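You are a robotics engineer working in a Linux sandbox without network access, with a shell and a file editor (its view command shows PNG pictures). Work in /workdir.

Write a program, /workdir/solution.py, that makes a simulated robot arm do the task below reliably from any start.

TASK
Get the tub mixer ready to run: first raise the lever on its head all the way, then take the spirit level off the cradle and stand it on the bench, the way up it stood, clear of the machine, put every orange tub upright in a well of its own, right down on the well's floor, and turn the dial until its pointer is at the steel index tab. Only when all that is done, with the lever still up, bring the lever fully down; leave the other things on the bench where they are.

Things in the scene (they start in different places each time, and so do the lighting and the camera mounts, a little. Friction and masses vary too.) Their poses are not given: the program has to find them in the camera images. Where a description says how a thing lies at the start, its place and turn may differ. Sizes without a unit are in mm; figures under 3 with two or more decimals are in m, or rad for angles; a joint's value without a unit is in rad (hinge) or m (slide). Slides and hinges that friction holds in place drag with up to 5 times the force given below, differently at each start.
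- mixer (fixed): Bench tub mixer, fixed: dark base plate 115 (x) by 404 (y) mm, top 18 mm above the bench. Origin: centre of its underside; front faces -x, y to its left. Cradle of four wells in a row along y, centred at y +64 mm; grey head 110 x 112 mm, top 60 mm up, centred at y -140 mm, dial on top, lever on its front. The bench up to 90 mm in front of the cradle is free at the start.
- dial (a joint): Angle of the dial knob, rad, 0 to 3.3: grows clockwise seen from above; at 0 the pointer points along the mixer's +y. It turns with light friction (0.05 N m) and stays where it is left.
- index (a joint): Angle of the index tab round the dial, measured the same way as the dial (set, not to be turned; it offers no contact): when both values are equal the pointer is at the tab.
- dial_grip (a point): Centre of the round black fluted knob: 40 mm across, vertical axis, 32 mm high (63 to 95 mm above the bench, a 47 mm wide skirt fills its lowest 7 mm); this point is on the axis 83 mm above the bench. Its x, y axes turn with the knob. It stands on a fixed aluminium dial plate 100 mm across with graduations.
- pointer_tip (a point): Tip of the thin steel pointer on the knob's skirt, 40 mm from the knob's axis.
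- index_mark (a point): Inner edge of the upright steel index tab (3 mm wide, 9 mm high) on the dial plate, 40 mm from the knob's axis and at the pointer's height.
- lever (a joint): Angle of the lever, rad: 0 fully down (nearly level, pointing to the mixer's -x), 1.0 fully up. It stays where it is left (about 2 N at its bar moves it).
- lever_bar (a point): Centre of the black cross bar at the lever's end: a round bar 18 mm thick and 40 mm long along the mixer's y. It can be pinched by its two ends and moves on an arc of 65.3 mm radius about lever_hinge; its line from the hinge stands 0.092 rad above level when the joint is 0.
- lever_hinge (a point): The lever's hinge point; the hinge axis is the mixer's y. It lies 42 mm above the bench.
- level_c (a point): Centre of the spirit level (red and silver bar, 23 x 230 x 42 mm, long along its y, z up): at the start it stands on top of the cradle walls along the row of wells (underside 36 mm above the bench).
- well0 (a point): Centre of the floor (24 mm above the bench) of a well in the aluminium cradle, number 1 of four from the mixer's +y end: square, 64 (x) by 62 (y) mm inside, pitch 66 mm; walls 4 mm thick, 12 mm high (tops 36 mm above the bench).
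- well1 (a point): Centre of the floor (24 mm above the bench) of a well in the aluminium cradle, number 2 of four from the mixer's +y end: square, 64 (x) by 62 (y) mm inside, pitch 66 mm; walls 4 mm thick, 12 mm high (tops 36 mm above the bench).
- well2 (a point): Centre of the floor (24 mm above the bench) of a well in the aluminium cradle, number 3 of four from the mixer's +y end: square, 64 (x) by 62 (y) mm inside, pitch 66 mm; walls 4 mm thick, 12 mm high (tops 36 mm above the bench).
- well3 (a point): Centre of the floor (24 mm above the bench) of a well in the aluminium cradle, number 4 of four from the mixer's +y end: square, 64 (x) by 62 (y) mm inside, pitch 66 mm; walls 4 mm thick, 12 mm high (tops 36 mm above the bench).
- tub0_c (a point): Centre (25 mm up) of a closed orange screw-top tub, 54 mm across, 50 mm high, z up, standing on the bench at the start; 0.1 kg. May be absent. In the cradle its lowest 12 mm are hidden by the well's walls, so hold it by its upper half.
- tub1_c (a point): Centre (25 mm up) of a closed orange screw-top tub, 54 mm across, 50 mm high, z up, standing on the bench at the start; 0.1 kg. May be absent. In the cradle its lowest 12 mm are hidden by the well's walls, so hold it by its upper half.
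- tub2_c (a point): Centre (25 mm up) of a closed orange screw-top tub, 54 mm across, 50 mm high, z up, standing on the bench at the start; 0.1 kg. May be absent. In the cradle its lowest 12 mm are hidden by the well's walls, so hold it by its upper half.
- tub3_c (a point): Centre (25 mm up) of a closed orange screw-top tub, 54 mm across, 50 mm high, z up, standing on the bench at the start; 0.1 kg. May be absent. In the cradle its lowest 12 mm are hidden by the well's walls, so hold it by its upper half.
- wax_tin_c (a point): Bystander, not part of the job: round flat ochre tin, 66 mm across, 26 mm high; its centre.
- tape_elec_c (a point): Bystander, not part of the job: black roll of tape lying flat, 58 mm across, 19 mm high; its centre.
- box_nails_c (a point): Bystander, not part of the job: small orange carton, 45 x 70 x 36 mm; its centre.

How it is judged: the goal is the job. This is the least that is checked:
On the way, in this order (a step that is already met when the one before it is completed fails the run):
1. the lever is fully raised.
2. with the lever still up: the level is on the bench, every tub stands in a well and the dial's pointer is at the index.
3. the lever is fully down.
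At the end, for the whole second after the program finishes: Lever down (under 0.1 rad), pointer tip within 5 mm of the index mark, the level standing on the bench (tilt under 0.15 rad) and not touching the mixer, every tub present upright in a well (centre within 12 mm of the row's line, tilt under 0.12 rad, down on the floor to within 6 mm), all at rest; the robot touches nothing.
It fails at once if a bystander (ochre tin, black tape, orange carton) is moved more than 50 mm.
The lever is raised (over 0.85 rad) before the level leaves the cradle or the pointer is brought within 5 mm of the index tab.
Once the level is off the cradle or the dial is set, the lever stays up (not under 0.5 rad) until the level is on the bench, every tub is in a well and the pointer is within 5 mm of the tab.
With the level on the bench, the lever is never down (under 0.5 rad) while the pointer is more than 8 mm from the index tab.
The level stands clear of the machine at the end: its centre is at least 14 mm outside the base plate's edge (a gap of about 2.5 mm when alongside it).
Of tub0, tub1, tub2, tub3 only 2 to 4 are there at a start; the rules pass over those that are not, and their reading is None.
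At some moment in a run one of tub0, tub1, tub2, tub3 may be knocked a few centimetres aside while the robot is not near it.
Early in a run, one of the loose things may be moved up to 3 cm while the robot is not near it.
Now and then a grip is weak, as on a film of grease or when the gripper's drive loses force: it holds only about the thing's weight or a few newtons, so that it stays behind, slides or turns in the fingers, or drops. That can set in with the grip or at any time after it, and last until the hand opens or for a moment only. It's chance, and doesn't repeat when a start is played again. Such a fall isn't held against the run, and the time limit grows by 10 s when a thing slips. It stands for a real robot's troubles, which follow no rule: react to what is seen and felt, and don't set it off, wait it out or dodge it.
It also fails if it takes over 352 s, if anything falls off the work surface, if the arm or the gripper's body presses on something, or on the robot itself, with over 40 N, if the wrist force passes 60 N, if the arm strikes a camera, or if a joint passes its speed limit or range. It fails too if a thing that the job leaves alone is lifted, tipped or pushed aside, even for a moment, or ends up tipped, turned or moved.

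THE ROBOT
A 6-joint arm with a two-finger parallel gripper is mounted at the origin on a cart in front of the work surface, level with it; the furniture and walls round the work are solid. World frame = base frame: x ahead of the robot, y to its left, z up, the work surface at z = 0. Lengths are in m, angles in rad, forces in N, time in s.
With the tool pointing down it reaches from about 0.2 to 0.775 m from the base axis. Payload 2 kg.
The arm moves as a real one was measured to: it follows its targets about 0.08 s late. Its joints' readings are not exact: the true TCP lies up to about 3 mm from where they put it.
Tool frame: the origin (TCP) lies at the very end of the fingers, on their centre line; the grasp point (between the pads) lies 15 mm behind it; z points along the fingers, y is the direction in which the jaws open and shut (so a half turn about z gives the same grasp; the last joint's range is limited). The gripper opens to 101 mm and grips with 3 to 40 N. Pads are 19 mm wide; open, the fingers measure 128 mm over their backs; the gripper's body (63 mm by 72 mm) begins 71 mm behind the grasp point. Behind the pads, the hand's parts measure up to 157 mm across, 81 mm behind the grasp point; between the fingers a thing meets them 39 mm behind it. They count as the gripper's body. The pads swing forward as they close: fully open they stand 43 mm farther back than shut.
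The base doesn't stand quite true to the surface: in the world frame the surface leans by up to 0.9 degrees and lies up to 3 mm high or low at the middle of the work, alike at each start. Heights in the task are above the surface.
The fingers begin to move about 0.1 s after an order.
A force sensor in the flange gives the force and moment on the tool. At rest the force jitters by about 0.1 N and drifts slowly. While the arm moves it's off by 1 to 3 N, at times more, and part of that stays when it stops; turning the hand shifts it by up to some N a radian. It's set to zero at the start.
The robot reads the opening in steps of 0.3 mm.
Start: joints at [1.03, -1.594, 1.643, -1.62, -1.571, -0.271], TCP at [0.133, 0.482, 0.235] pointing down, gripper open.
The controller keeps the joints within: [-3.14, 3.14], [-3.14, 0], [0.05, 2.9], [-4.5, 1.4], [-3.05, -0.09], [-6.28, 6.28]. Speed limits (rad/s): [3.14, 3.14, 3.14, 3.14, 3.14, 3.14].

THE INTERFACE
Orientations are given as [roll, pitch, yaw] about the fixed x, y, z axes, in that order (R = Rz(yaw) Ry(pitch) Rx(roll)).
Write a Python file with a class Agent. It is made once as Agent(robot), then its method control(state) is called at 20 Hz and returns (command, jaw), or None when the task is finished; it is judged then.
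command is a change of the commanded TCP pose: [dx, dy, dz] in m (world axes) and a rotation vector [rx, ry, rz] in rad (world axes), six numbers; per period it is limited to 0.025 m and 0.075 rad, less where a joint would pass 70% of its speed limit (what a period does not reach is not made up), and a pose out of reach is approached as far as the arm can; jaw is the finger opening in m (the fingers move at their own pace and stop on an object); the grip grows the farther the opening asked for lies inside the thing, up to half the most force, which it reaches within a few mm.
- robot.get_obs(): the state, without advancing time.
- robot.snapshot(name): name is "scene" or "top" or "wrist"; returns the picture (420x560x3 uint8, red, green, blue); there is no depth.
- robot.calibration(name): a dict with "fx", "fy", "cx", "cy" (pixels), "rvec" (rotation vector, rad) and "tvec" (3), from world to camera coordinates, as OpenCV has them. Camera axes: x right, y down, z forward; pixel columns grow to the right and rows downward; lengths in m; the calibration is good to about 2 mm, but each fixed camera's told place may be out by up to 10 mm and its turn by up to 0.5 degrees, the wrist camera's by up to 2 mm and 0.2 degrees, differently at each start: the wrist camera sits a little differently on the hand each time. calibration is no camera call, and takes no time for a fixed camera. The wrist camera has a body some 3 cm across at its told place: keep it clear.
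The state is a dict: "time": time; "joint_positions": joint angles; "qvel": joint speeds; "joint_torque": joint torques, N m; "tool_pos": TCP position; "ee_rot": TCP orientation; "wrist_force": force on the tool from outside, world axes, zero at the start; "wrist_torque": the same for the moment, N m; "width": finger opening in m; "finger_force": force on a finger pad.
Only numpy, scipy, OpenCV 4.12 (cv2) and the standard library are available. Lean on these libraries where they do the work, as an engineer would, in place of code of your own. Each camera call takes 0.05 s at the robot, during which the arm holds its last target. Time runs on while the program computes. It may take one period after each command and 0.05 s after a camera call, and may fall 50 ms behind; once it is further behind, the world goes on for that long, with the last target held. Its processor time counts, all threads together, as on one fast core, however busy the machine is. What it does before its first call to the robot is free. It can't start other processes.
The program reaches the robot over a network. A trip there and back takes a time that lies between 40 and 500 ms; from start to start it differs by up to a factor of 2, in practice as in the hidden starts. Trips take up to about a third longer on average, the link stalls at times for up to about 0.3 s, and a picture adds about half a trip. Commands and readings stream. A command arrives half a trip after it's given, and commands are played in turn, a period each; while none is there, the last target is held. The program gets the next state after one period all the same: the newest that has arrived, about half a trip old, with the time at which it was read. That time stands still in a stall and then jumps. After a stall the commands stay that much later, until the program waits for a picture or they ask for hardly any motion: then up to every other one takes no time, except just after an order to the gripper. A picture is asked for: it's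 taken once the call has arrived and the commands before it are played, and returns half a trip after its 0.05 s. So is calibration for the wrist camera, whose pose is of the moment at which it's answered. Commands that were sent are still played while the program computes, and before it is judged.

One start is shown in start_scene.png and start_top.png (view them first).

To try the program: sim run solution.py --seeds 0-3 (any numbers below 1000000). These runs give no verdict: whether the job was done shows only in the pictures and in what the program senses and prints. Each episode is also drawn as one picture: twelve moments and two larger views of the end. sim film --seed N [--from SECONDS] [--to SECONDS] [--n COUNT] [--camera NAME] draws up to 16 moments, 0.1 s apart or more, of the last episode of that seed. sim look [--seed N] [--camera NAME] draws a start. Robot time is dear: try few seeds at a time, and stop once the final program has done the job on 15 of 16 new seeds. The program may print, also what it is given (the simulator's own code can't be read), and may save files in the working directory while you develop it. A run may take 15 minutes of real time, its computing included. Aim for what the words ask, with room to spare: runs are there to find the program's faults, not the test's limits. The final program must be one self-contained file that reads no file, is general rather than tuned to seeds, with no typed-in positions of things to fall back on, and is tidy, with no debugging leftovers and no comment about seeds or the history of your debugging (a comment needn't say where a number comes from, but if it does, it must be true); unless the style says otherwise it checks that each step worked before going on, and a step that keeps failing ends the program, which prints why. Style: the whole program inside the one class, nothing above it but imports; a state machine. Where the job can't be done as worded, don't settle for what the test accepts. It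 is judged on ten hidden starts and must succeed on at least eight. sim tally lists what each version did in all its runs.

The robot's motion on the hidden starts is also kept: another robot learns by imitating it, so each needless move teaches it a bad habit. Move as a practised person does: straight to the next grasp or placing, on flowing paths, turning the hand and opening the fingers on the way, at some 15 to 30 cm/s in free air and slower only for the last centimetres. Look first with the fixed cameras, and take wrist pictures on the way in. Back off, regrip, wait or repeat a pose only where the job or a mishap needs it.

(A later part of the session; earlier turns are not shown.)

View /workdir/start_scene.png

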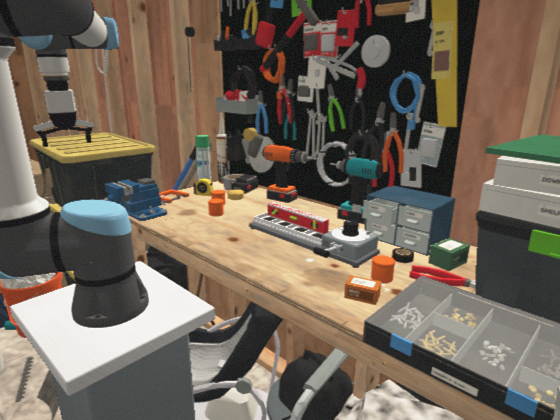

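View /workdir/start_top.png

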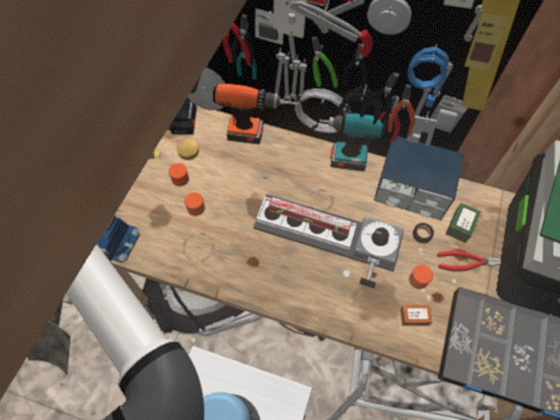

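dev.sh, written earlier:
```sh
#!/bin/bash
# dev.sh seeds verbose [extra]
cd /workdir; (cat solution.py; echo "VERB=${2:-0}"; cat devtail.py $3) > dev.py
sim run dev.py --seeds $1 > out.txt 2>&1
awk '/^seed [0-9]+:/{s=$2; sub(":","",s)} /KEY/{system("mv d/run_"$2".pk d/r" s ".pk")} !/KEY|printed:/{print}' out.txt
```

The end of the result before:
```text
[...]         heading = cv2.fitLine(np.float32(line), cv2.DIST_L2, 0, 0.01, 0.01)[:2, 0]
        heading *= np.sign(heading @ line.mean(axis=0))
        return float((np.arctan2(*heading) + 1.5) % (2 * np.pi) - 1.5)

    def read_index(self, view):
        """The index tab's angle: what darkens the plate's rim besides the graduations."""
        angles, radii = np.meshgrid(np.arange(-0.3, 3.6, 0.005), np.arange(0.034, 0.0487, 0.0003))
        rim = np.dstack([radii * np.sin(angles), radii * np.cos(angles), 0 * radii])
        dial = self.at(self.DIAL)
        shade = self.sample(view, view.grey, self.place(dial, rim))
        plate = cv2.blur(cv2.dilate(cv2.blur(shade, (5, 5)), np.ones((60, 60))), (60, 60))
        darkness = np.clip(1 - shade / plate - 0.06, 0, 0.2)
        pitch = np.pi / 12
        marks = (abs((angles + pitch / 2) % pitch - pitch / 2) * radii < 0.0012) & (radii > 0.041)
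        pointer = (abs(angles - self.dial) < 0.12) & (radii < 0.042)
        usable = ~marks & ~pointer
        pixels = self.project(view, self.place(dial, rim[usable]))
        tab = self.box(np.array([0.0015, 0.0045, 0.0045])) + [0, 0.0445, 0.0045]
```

```bash
cd /workdir && cat > x_dump.py <<'E'
_c=Agent.control
def control(s,st):
    r=_c(s,st)
    if s.state=='pick_tub' and len(s.filled)==3:
        print('T',round(st['time'],2),np.round(st['tool_pos'],3),np.round(st['ee_rot'],2),np.round(st['wrist_force']),np.round(st['wrist_torque'],2),round(st['width'],3),np.round(st['joint_positions'],2))
        if not hasattr(s,'nv') or s.nv!=len(s.views):
            s.nv=len(s.views); pickle.dump(dict(views=s.views,log=s.log,ev=s.ev),open('/workdir/d/r2014.pk','wb'))
    return r
Agent.control=control
E
./dev.sh 2014 1 x_dump.py | tail -75; sim film --seed 2014 --from 39.9 --to 41.6 --n 6 --camera wrist;  sim film --seed 2014 --from 39.9 --to 41.6 --n 4 --camera top
```

```text
    T 37.55 [0.65  0.271 0.083] [-3.14  0.    1.58] [-0.  0.  0.] [ 0.    0.   -0.01] 0.076 [ 0.2  -1.04  1.33 -1.86 -1.57 -1.38]
    T 37.59 [0.65  0.271 0.093] [-3.14  0.    1.58] [-0. -1.  1.] [ 0.02 -0.02  0.01] 0.076 [ 0.2  -1.05  1.31 -1.84 -1.57 -1.38]
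    T 37.65 [0.65  0.27  0.105] [ 3.14 -0.    1.58] [-1.  2. -0.] [ 0.05  0.   -0.01] 0.076 [ 0.2  -1.05  1.3  -1.81 -1.57 -1.38]
    T 37.7 [0.65  0.268 0.114] [ 3.14 -0.    1.58] [-0.  0. -0.] [0.07 0.   0.01] 0.076 [ 0.2  -1.06  1.28 -1.79 -1.57 -1.38]
    T 37.74 [0.65  0.266 0.121] [ 3.14 -0.    1.58] [ 0.  2. -0.] [ 0.07  0.01 -0.  ] 0.076 [ 0.2  -1.07  1.28 -1.78 -1.57 -1.39]
    T 37.8 [0.649 0.261 0.128] [ 3.14 -0.    1.58] [-0.  2.  0.] [ 0.09 -0.02  0.03] 0.076 [ 0.19 -1.08  1.27 -1.77 -1.57 -1.39]
    T 37.84 [0.649 0.256 0.132] [ 3.14 -0.    1.58] [-1.  2.  1.] [ 0.09 -0.03  0.01] 0.076 [ 0.18 -1.08  1.27 -1.76 -1.57 -1.4 ]
    T 37.9 [0.648 0.247 0.136] [ 3.14 -0.    1.58] [-0.  1.  0.] [ 0.08 -0.02  0.01] 0.076 [ 0.17 -1.1   1.28 -1.75 -1.57 -1.41]
    T 37.93 [0.648 0.241 0.137] [ 3.14 -0.    1.58] [-0.  2. -0.] [ 0.08 -0.04  0.03] 0.076 [ 0.16 -1.1   1.28 -1.75 -1.57 -1.42]
    T 38.0 [0.646 0.228 0.138] [ 3.14 -0.    1.58] [ 0.  2. -0.] [ 0.07 -0.01 -0.01] 0.076 [ 0.14 -1.12  1.3  -1.76 -1.57 -1.44]
    T 38.06 [0.645 0.214 0.138] [ 3.14 -0.    1.58] [-1. -0.  1.] [0.06 0.02 0.02] 0.076 [ 0.12 -1.13  1.32 -1.76 -1.57 -1.46]
    T 38.1 [0.644 0.203 0.138] [ 3.14 -0.    1.58] [ 1. -0.  1.] [ 0.03 -0.01  0.01] 0.076 [ 0.11 -1.14  1.34 -1.77 -1.57 -1.48]
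    T 38.15 [0.643 0.19  0.138] [ 3.14 -0.    1.58] [ 0. -0. -0.] [ 0.01 -0.   -0.  ] 0.076 [ 0.09 -1.15  1.36 -1.78 -1.57 -1.5 ]
    T 38.19 [0.642 0.179 0.138] [ 3.14 -0.    1.58] [ 0. -0.  1.] [-0.02 -0.02  0.  ] 0.076 [ 0.07 -1.16  1.37 -1.78 -1.57 -1.51]
    T 38.24 [0.641 0.165 0.138] [ 3.14 -0.    1.58] [ 0.  1. -0.] [-0.01 -0.01  0.01] 0.076 [ 0.05 -1.17  1.38 -1.78 -1.57 -1.53]
    T 38.3 [0.64  0.149 0.137] [ 3.14 -0.    1.58] [ 0. -1. -1.] [ 0. -0. -0.] 0.076 [ 0.02 -1.18  1.4  -1.79 -1.57 -1.56]
    T 38.33 [0.639 0.14  0.137] [ 3.14 -0.    1.58] [-1.  1. -1.] [-0.02  0.01 -0.01] 0.076 [ 0.01 -1.19  1.41 -1.79 -1.57 -1.57]
    T 38.39 [0.638 0.125 0.137] [3.14 0.   1.58] [-1.  0.  1.] [-0.02 -0.01  0.  ] 0.076 [-0.01 -1.2   1.43 -1.8  -1.57 -1.6 ]
    T 38.44 [0.637 0.111 0.137] [ 3.14 -0.    1.58] [1. 0. 0.] [-0.02  0.02  0.  ] 0.076 [-0.04 -1.21  1.44 -1.8  -1.57 -1.62]
    T 38.5 [0.636 0.096 0.137] [ 3.14 -0.    1.58] [1. 1. 1.] [-0.02  0.    0.01] 0.076 [-0.06 -1.22  1.45 -1.81 -1.57 -1.64]
    T 38.53 [0.635 0.087 0.137] [3.14 0.   1.58] [0. 1. 1.] [ 0.   -0.01  0.02] 0.076 [-0.07 -1.22  1.46 -1.81 -1.57 -1.66]
    T 38.59 [0.634 0.071 0.136] [ 3.14 -0.    1.58] [-0.  1. -0.] [-0.01 -0.01  0.03] 0.076 [-0.1  -1.23  1.47 -1.81 -1.57 -1.68]
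    T 38.65 [0.633 0.055 0.136] [3.14 0.   1.58] [1. 2. 1.] [ 0.   -0.    0.02] 0.076 [-0.13 -1.23  1.48 -1.81 -1.57 -1.71]
    T 38.7 [0.631 0.042 0.136] [ 3.14 -0.    1.58] [ 0.  1. -1.] [-0.02  0.   -0.  ] 0.076 [-0.15 -1.24  1.49 -1.82 -1.57 -1.73]
    T 38.76 [0.63  0.026 0.136] [ 3.14 -0.    1.58] [0. 1. 0.] [-0.02 -0.    0.  ] 0.076 [-0.17 -1.24  1.49 -1.82 -1.57 -1.75]
    T 38.8 [0.629 0.015 0.136] [3.14 0.   1.58] [-0.  0.  0.] [ 0.   -0.01  0.02] 0.076 [-0.19 -1.25  1.5  -1.82 -1.57 -1.77]
    T 38.85 [0.628 0.001 0.136] [ 3.14 -0.    1.58] [ 0.  1. -1.] [ 0.01 -0.02 -0.  ] 0.076 [-0.21 -1.25  1.5  -1.82 -1.57 -1.79]
    T 38.9 [ 0.627 -0.012  0.136] [3.14 0.   1.58] [-1. -0. -0.] [-0.01  0.01 -0.01] 0.076 [-0.23 -1.25  1.5  -1.82 -1.57 -1.82]
    T 38.93 [ 0.626 -0.021  0.135] [3.14 0.   1.58] [-1.  0. -0.] [-0.02 -0.01  0.03] 0.076 [-0.25 -1.25  1.51 -1.82 -1.57 -1.83]
    T 38.99 [ 0.625 -0.037  0.135] [3.14 0.   1.58] [-0.  0.  1.] [-0.01  0.    0.  ] 0.076 [-0.27 -1.25  1.51 -1.82 -1.57 -1.86]
    T 39.06 [ 0.624 -0.055  0.135] [3.14 0.   1.58] [-0. -0. -1.] [ 0.01  0.   -0.  ] 0.076 [-0.3  -1.25  1.51 -1.82 -1.57 -1.89]
    T 39.11 [ 0.623 -0.068  0.135] [3.14 0.   1.58] [1. 0. 0.] [-0.   -0.    0.01] 0.076 [-0.32 -1.25  1.51 -1.82 -1.57 -1.91]
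    T 39.15 [ 0.622 -0.079  0.135] [3.14 0.   1.58] [ 1. -0. -0.] [0.   0.01 0.  ] 0.076 [-0.34 -1.25  1.51 -1.82 -1.57 -1.92]
    T 39.2 [ 0.621 -0.093  0.135] [3.14 0.   1.58] [ 1.  0. -1.] [-0.01  0.01 -0.02] 0.076 [-0.36 -1.25  1.5  -1.82 -1.57 -1.95]
    T 39.25 [ 0.62  -0.106  0.134] [-3.14 -0.    1.58] [ 0.  1. -0.] [-0.02  0.    0.  ] 0.076 [-0.38 -1.25  1.5  -1.82 -1.57 -1.97]
    T 39.3 [ 0.618 -0.12   0.134] [ 3.14 -0.    1.58] [ 0. -0.  0.] [-0.02  0.    0.01] 0.076 [-0.41 -1.25  1.5  -1.82 -1.57 -1.99]
    T 39.36 [ 0.617 -0.135  0.134] [3.14 0.   1.58] [-0.  1.  0.] [-0.01 -0.    0.01] 0.076 [-0.43 -1.24  1.49 -1.82 -1.57 -2.01]
    T 39.38 [ 0.617 -0.142  0.134] [3.14 0.   1.58] [0. 1. 1.] [-0.01 -0.    0.01] 0.076 [-0.44 -1.24  1.49 -1.82 -1.57 -2.02]
    T 39.45 [ 0.615 -0.16   0.134] [3.14 0.   1.58] [1. 1. 1.] [ 0.01 -0.01  0.01] 0.076 [-0.47 -1.23  1.48 -1.82 -1.57 -2.05]
    T 39.5 [ 0.614 -0.173  0.133] [-3.14 -0.    1.58] [-1.  1.  0.] [-0.   -0.01  0.01] 0.076 [-0.49 -1.23  1.47 -1.82 -1.57 -2.07]
    T 39.56 [ 0.613 -0.189  0.133] [-3.14 -0.    1.58] [-1.  1. -1.] [-0.01 -0.01  0.01] 0.076 [-0.51 -1.22  1.46 -1.82 -1.57 -2.09]
    T 39.6 [ 0.612 -0.2    0.133] [3.14 0.   1.58] [-0.  1. -0.] [-0.02 -0.01  0.  ] 0.076 [-0.53 -1.21  1.45 -1.81 -1.57 -2.11]
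    T 39.66 [ 0.611 -0.215  0.133] [-3.14  0.    1.58] [-1.  0. -1.] [-0.08  0.    0.01] 0.076 [-0.55 -1.2   1.44 -1.81 -1.57 -2.13]
    T 39.69 [ 0.61  -0.224  0.133] [-3.14  0.    1.58] [ 1. -0. -1.] [-0.1   0.02 -0.  ] 0.076 [-0.56 -1.2   1.44 -1.81 -1.57 -2.14]
    T 39.76 [ 0.609 -0.238  0.133] [-3.14  0.    1.58] [-0. -0.  0.] [-0.12  0.01  0.01] 0.076 [-0.58 -1.19  1.42 -1.81 -1.57 -2.16]
    T 39.81 [ 0.608 -0.246  0.133] [3.14 0.   1.58] [ 0. -0. -1.] [-0.15  0.    0.01] 0.076 [-0.59 -1.18  1.42 -1.8  -1.57 -2.17]
    T 39.85 [ 0.608 -0.252  0.133] [-3.14  0.    1.58] [-0.  0. -0.] [-0.13 -0.01  0.01] 0.076 [-0.6  -1.18  1.41 -1.8  -1.57 -2.18]
    40.20   fit [ 0.6098 -0.2609  0.0281  0.      0.    ] 1.0 moved [-0.1761 -2.8754  1.204   0.      0.    ]
    40.20   choose_grip_yaw (np.float64(2.1821149617340456), np.float32(0.021193799))
    T 39.91 [ 0.607 -0.257  0.132] [-3.14  0.    1.58] [ 0. -0.  0.] [-0.13  0.02  0.01] 0.076 [-0.6  -1.17  1.4  -1.8  -1.57 -2.19]
    T 40.34 [ 0.607 -0.261  0.132] [3.14 0.   1.58] [ 0.  1. -0.] [-0.01 -0.01  0.01] 0.076 [-0.61 -1.17  1.4  -1.8  -1.57 -2.19]
    T 40.38 [ 0.607 -0.261  0.132] [ 3.14 -0.    1.58] [0. 0. 0.] [-0. -0. -0.] 0.076 [-0.61 -1.17  1.4  -1.8  -1.57 -2.19]
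    T 40.43 [ 0.607 -0.261  0.132] [ 3.14 -0.    1.58] [0. 0. 0.] [-0.01 -0.01 -0.01] 0.076 [-0.61 -1.17  1.4  -1.8  -1.57 -2.19]
    T 40.48 [ 0.607 -0.261  0.132] [3.14 0.   1.58] [0. 1. 0.] [ 0.   -0.01  0.02] 0.076 [-0.61 -1.17  1.4  -1.8  -1.57 -2.19]
    T 40.52 [ 0.607 -0.261  0.132] [3.14 0.   1.58] [-0.  0.  0.] [-0.   -0.01  0.02] 0.076 [-0.61 -1.17  1.4  -1.8  -1.57 -2.19]
    T 40.58 [ 0.607 -0.261  0.132] [3.14 0.   1.59] [0. 1. 1.] [-0.03  0.01  0.02] 0.076 [-0.61 -1.17  1.4  -1.8  -1.57 -2.2 ]
    T 40.63 [ 0.607 -0.261  0.131] [3.14 0.   1.6 ] [-0.  0.  1.] [-0.    0.   -0.01] 0.076 [-0.61 -1.17  1.4  -1.8  -1.57 -2.21]
    T 40.68 [ 0.607 -0.261  0.129] [3.14 0.   1.61] [0. 0. 2.] [ 0.01  0.   -0.  ] 0.076 [-0.61 -1.17  1.41 -1.81 -1.57 -2.22]
    T 40.73 [ 0.607 -0.261  0.127] [3.14 0.   1.64] [-0.  0.  1.] [-0.    0.01  0.  ] 0.076 [-0.61 -1.17  1.41 -1.81 -1.57 -2.25]
    T 40.78 [ 0.607 -0.261  0.123] [3.14 0.   1.67] [1. 0. 1.] [0.02 0.   0.02] 0.076 [-0.61 -1.17  1.42 -1.82 -1.57 -2.28]
    T 40.83 [ 0.608 -0.261  0.12 ] [3.14 0.   1.7 ] [0. 0. 0.] [0.01 0.   0.01] 0.076 [-0.61 -1.16  1.42 -1.83 -1.57 -2.31]
    T 40.89 [ 0.608 -0.261  0.113] [3.14 0.   1.76] [-0.  1.  1.] [0.01 0.01 0.01] 0.076 [-0.61 -1.16  1.43 -1.85 -1.57 -2.37]
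    T 40.92 [ 0.608 -0.261  0.109] [3.14 0.   1.8 ] [-0.  0.  1.] [ 0.02 -0.   -0.01] 0.076 [-0.61 -1.16  1.44 -1.85 -1.57 -2.41]
    T 40.99 [ 0.608 -0.261  0.1  ] [3.14 0.   1.88] [-0. -2.  1.] [ 0.03 -0.01 -0.  ] 0.076 [-0.61 -1.15  1.45 -1.87 -1.57 -2.48]
    T 41.04 [ 0.609 -0.261  0.094] [3.14 0.   1.93] [ 0. -1.  1.] [0.02 0.01 0.01] 0.076 [-0.61 -1.14  1.46 -1.89 -1.57 -2.54]
    T 41.08 [ 0.609 -0.261  0.088] [3.14 0.   1.98] [-1.  0. -0.] [0.03 0.02 0.01] 0.076 [-0.61 -1.14  1.47 -1.9  -1.57 -2.59]
    T 41.13 [ 0.609 -0.261  0.081] [3.14 0.   2.04] [ 1. -1.  0.] [0.03 0.   0.  ] 0.076 [-0.61 -1.13  1.48 -1.92 -1.57 -2.65]
    T 41.18 [ 0.61  -0.261  0.073] [3.14 0.   2.09] [-0.  0.  0.] [ 0. -0. -0.] 0.076 [-0.61 -1.13  1.49 -1.94 -1.57 -2.7 ]
    T 41.23 [ 0.61  -0.261  0.065] [3.14 0.   2.13] [ 0. -1.  1.] [0.03 0.01 0.  ] 0.076 [-0.61 -1.12  1.5  -1.96 -1.57 -2.74]
    T 41.27 [ 0.61  -0.261  0.057] [3.14 0.   2.15] [-0.  0.  0.] [ 0.03 -0.02  0.01] 0.076 [-0.61 -1.11  1.51 -1.97 -1.57 -2.76]
    T 41.33 [ 0.61  -0.261  0.046] [-3.14 -0.    2.17] [ 1. -1.  1.] [ 0.04 -0.01 -0.01] 0.076 [-0.61 -1.1   1.53 -2.   -1.57 -2.78]
    T 41.38 [ 0.61  -0.261  0.039] [-3.14 -0.    2.18] [ 0. -1. -1.] [ 0.02  0.02 -0.01] 0.076 [-0.61 -1.09  1.54 -2.01 -1.57 -2.79]
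    T 41.44 [ 0.61  -0.261  0.032] [-3.14 -0.    2.18] [-0. -0.  2.] [0.09 0.17 0.01] 0.076 [-0.61 -1.09  1.54 -2.03 -1.57 -2.79]
seed 2014 drawn, picture: /workdir/pics/film_101_2014.png
1 run
picture: /workdir/pics/part_4_2014.png
picture: /workdir/pics/part_5_2014.png
```

View /workdir/pics/part_4_2014.png

View /workdir/pics/part_5_2014.png

```bash
cd /workdir && grep -v '^ *T ' out.txt | tail -30; cat off.py t11.py
```

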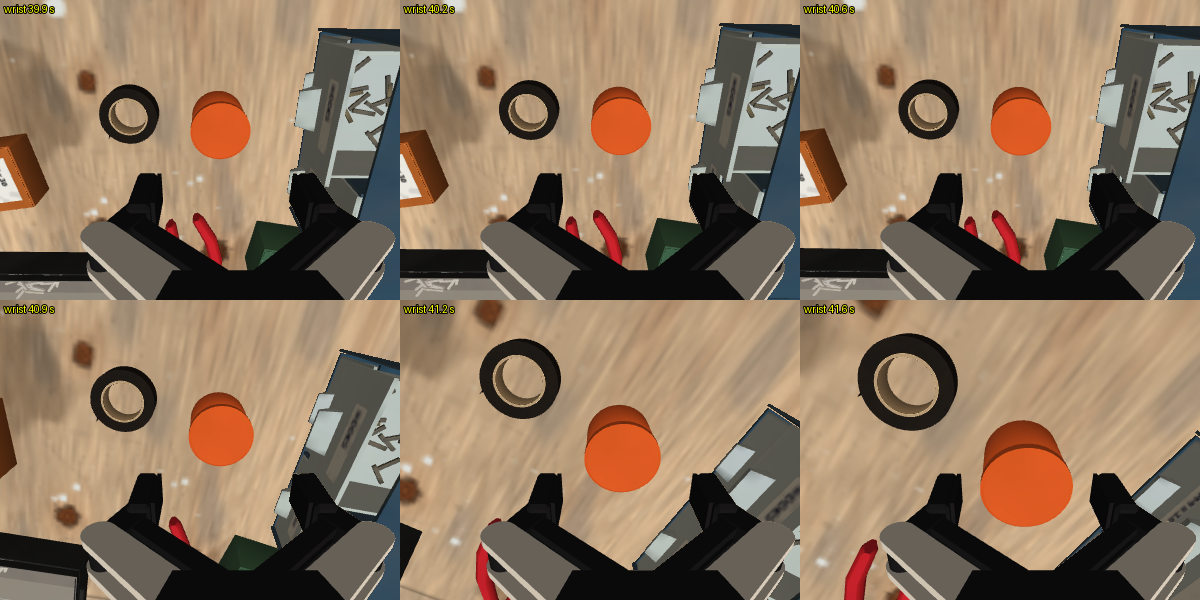

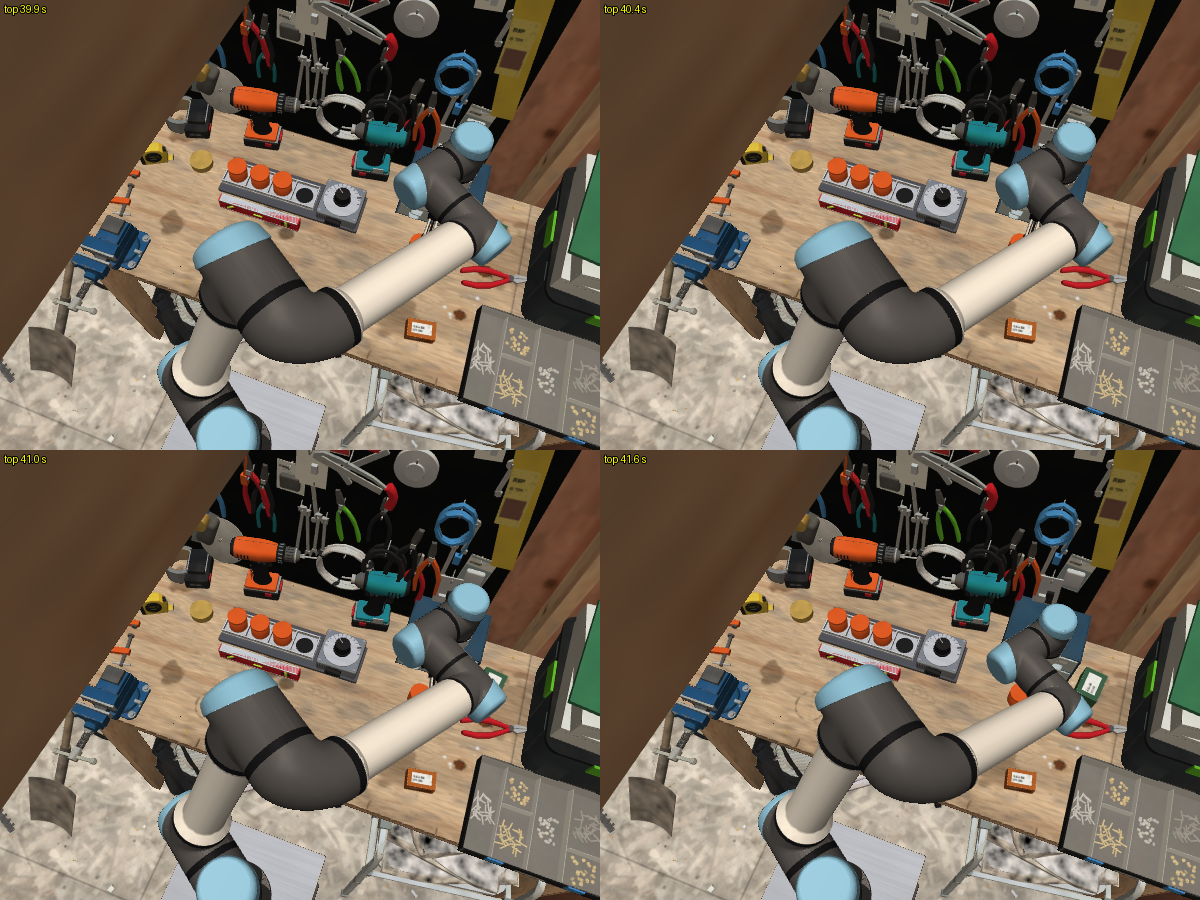

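```text
    14.96 > pick_tub
    14.96   choose_grip_yaw (np.float64(2.2821149617340453), np.float64(0.022818847630661294))
    16.96   fit [0.5204 0.4549 0.0296 0.     0.    ] 0.9825 moved [0.4367 1.9394 2.7608 0.     0.    ]
    16.96   fit [0.4419 0.3726 0.0281 0.     0.    ] 0.9688 moved [-0.0638  0.59    1.1869  0.      0.    ]
    16.96   fit [0.5228 0.3613 0.0286 0.     0.    ] 1.0 moved [ 2.7684 -1.7253  1.7501  0.      0.    ]
    16.96   choose_grip_yaw (np.float64(2.3821149617340454), np.float32(0.023993798))
    18.67 > place_tub
    18.67   choose_well 2
    22.08   fit [0.6516 0.1381 0.0513 0.0113 0.    ] 0.9298 moved [ 0.3578 -0.497   0.3962  0.      0.    ]
    22.08 > pick_tub
    22.08   choose_grip_yaw (np.float64(2.082114961734045), np.float32(0.0196))
    24.47   fit [0.521  0.4552 0.0281 0.     0.    ] 1.0 moved [ 0.9963 -0.7514  1.1669  0.      0.    ]
    24.47   fit [0.4414 0.3731 0.0293 0.     0.    ] 0.9844 moved [ 2.409  -1.852   2.3863  0.      0.    ]
    24.47   choose_grip_yaw (np.float64(2.082114961734045), np.float32(0.031962797))
    26.17 > place_tub
    26.17   choose_well 1
    29.51   fit [0.6511 0.204  0.0511 0.0113 0.    ] 0.9167 moved [ 0.5966 -0.6555  0.2257  0.      0.    ]
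    29.51 > pick_tub
    29.51   choose_grip_yaw (np.float64(1.5821149617340453), np.float32(0.036356594))
    31.76   fit [0.5215 0.4559 0.0289 0.     0.    ] 1.0 moved [ 1.5429 -3.1067  1.9756  0.      0.    ]
    31.76   choose_grip_yaw (np.float64(1.5821149617340453), np.float32(0.048762795))
    33.46 > place_tub
    33.46   choose_well 0
    36.84   fit [0.6499 0.2701 0.0512 0.0113 0.    ] 0.9167 moved [ 0.1691 -0.555   0.3392  0.      0.    ]
    36.84 > pick_tub
    36.84   choose_grip_yaw (np.float64(1.5821149617340453), np.float32(0.028362798))
    40.20   fit [ 0.6098 -0.2609  0.0281  0.      0.    ] 1.0 moved [-0.1761 -2.8754  1.204   0.      0.    ]
    40.20   choose_grip_yaw (np.float64(2.1821149617340456), np.float32(0.021193799))
seed 2014 drawn, picture: /workdir/pics/film_101_2014.png
1 run
from u import *
from types import SimpleNamespace as NS
import solution
from solution import Agent
def load(s): return pickle.load(open(f'd/r{s}.pk','rb'))
def mk(v):
    A=Agent(None)
    for k,x in v['me'].items(): setattr(A,k,pickle.loads(pickle.dumps(x)))
    A.obs=v['obs']; A.pose=v['pose']
    w=A.make_view(v['im'],dict(fx=v['focal'][0],fy=v['focal'][1],cx=v['centre'][0],cy=v['centre'][1]),v['axes'],v['origin']); w.visible=v['visible'].copy()
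    return A,w
def cview(im,c):
    ax=Ro.from_rotvec(c['rvec']).as_matrix().T
    return Agent.make_view(im,c,ax,-ax@c['tvec'])
def tile(O,cols,f='m.png'):
    O=list(O)
    while len(O)%cols: O.append(O[0]*0)
    cv2.imwrite(f,np.vstack([np.hstack(O[i:i+cols]) for i in range(0,len(O),cols)]))
def sheet(s,sel=None,cols=4,sc=.85):
    O=[]
    for i,v in enumerate(load(s)['views']):
        if sel and i not in sel: continue
        a=v['im'][...,::-1].copy(); cv2.drawContours(a,cv2.findContours(1-v['visible'],cv2.RETR_LIST,1)[0],-1,(0,255,0),1)
        cv2.putText(a,'%d %s %.1f'%(i,v['state'],v['t']),(4,16),0,.6,(255,255,0),2); O.append(cv2.resize(a,None,fx=sc,fy=sc,interpolation=cv2.INTER_AREA))
    tile(O,cols)
def trace(s,t0=0,t1=1e9,every=1):
    for st,o,p,j in load(s)['log'][::every]:
        if t0<=o['time']<=t1: print('%-11s %.2f'%(st,o['time']),np.round(o['tool_pos']*1e3,1),np.round((p[:3]-o['tool_pos'])*1e3,1),'yaw %.2f j %.1f w %.1f f %.1f'%(p[3],j*1e3,o['width']*1e3,o['finger_force']),np.round(o['wrist_force'],1),np.round(o['wrist_torque'][2],2))
from off import *
import time
O=[]
for s in list(range(1,16))+list(range(100,109)):
    R=load(s); V=R['views']; A,_=mk(V[3]); _,w=mk(V[1]); A.bench_edge=A.find_bench_edge(w); 
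    m=A.find_mixer(w); w.origin=w.origin+A.mixer[:3]-m[:3]; A.top=w; A.take_tubs_from_top(); sq=A.mixer[3]+np.pi/2
    g=A.grid([.55,.05],.55,.003,.03); a=A.sample(w,w.image,g)[...,::-1].astype(np.uint8).copy()
    mixer = A.place(A.at([0, 0, 0.04]), A.box(np.r_[A.PLATE + 0.008, 0.04])); room=A.clearance(w,[.55,.05],.55,A.tubs_in_top+[mixer],bulky=True)
    D=room.__closure__[0].cell_contents; M=cv2.resize(np.uint8(D<0),a.shape[:2]); cv2.drawContours(a,cv2.findContours(M,1,1)[0],-1,(0,255,255),1)
    t0=time.time()
    for t in A.tubs+[np.r_[x,y,.027,0,0] for x,y in([(.645,-.31)] if s%3==0 else [])]:
        y,gap=A.choose_grip_yaw(w,t,sq); p=(A.place(np.r_[t[:3],y,0],[[0,-.068,0],[0,.068,0]])[:,:2]-g[0,0,:2])/.003
        cv2.line(a,tuple(p[0,::-1].astype(int)),tuple(p[1,::-1].astype(int)),(0,255,0),2); print('%.1f/%.0f/%.0f'%(y-sq,gap*1e3,min(A.linkage_room(t)(y),.099)*1e3),end=' ')
    print(round(time.time()-t0,2)); O.append(cv2.resize(a[85:290][::-1,::-1],None,fx=1.3,fy=1.3))
tile(O,4)
```

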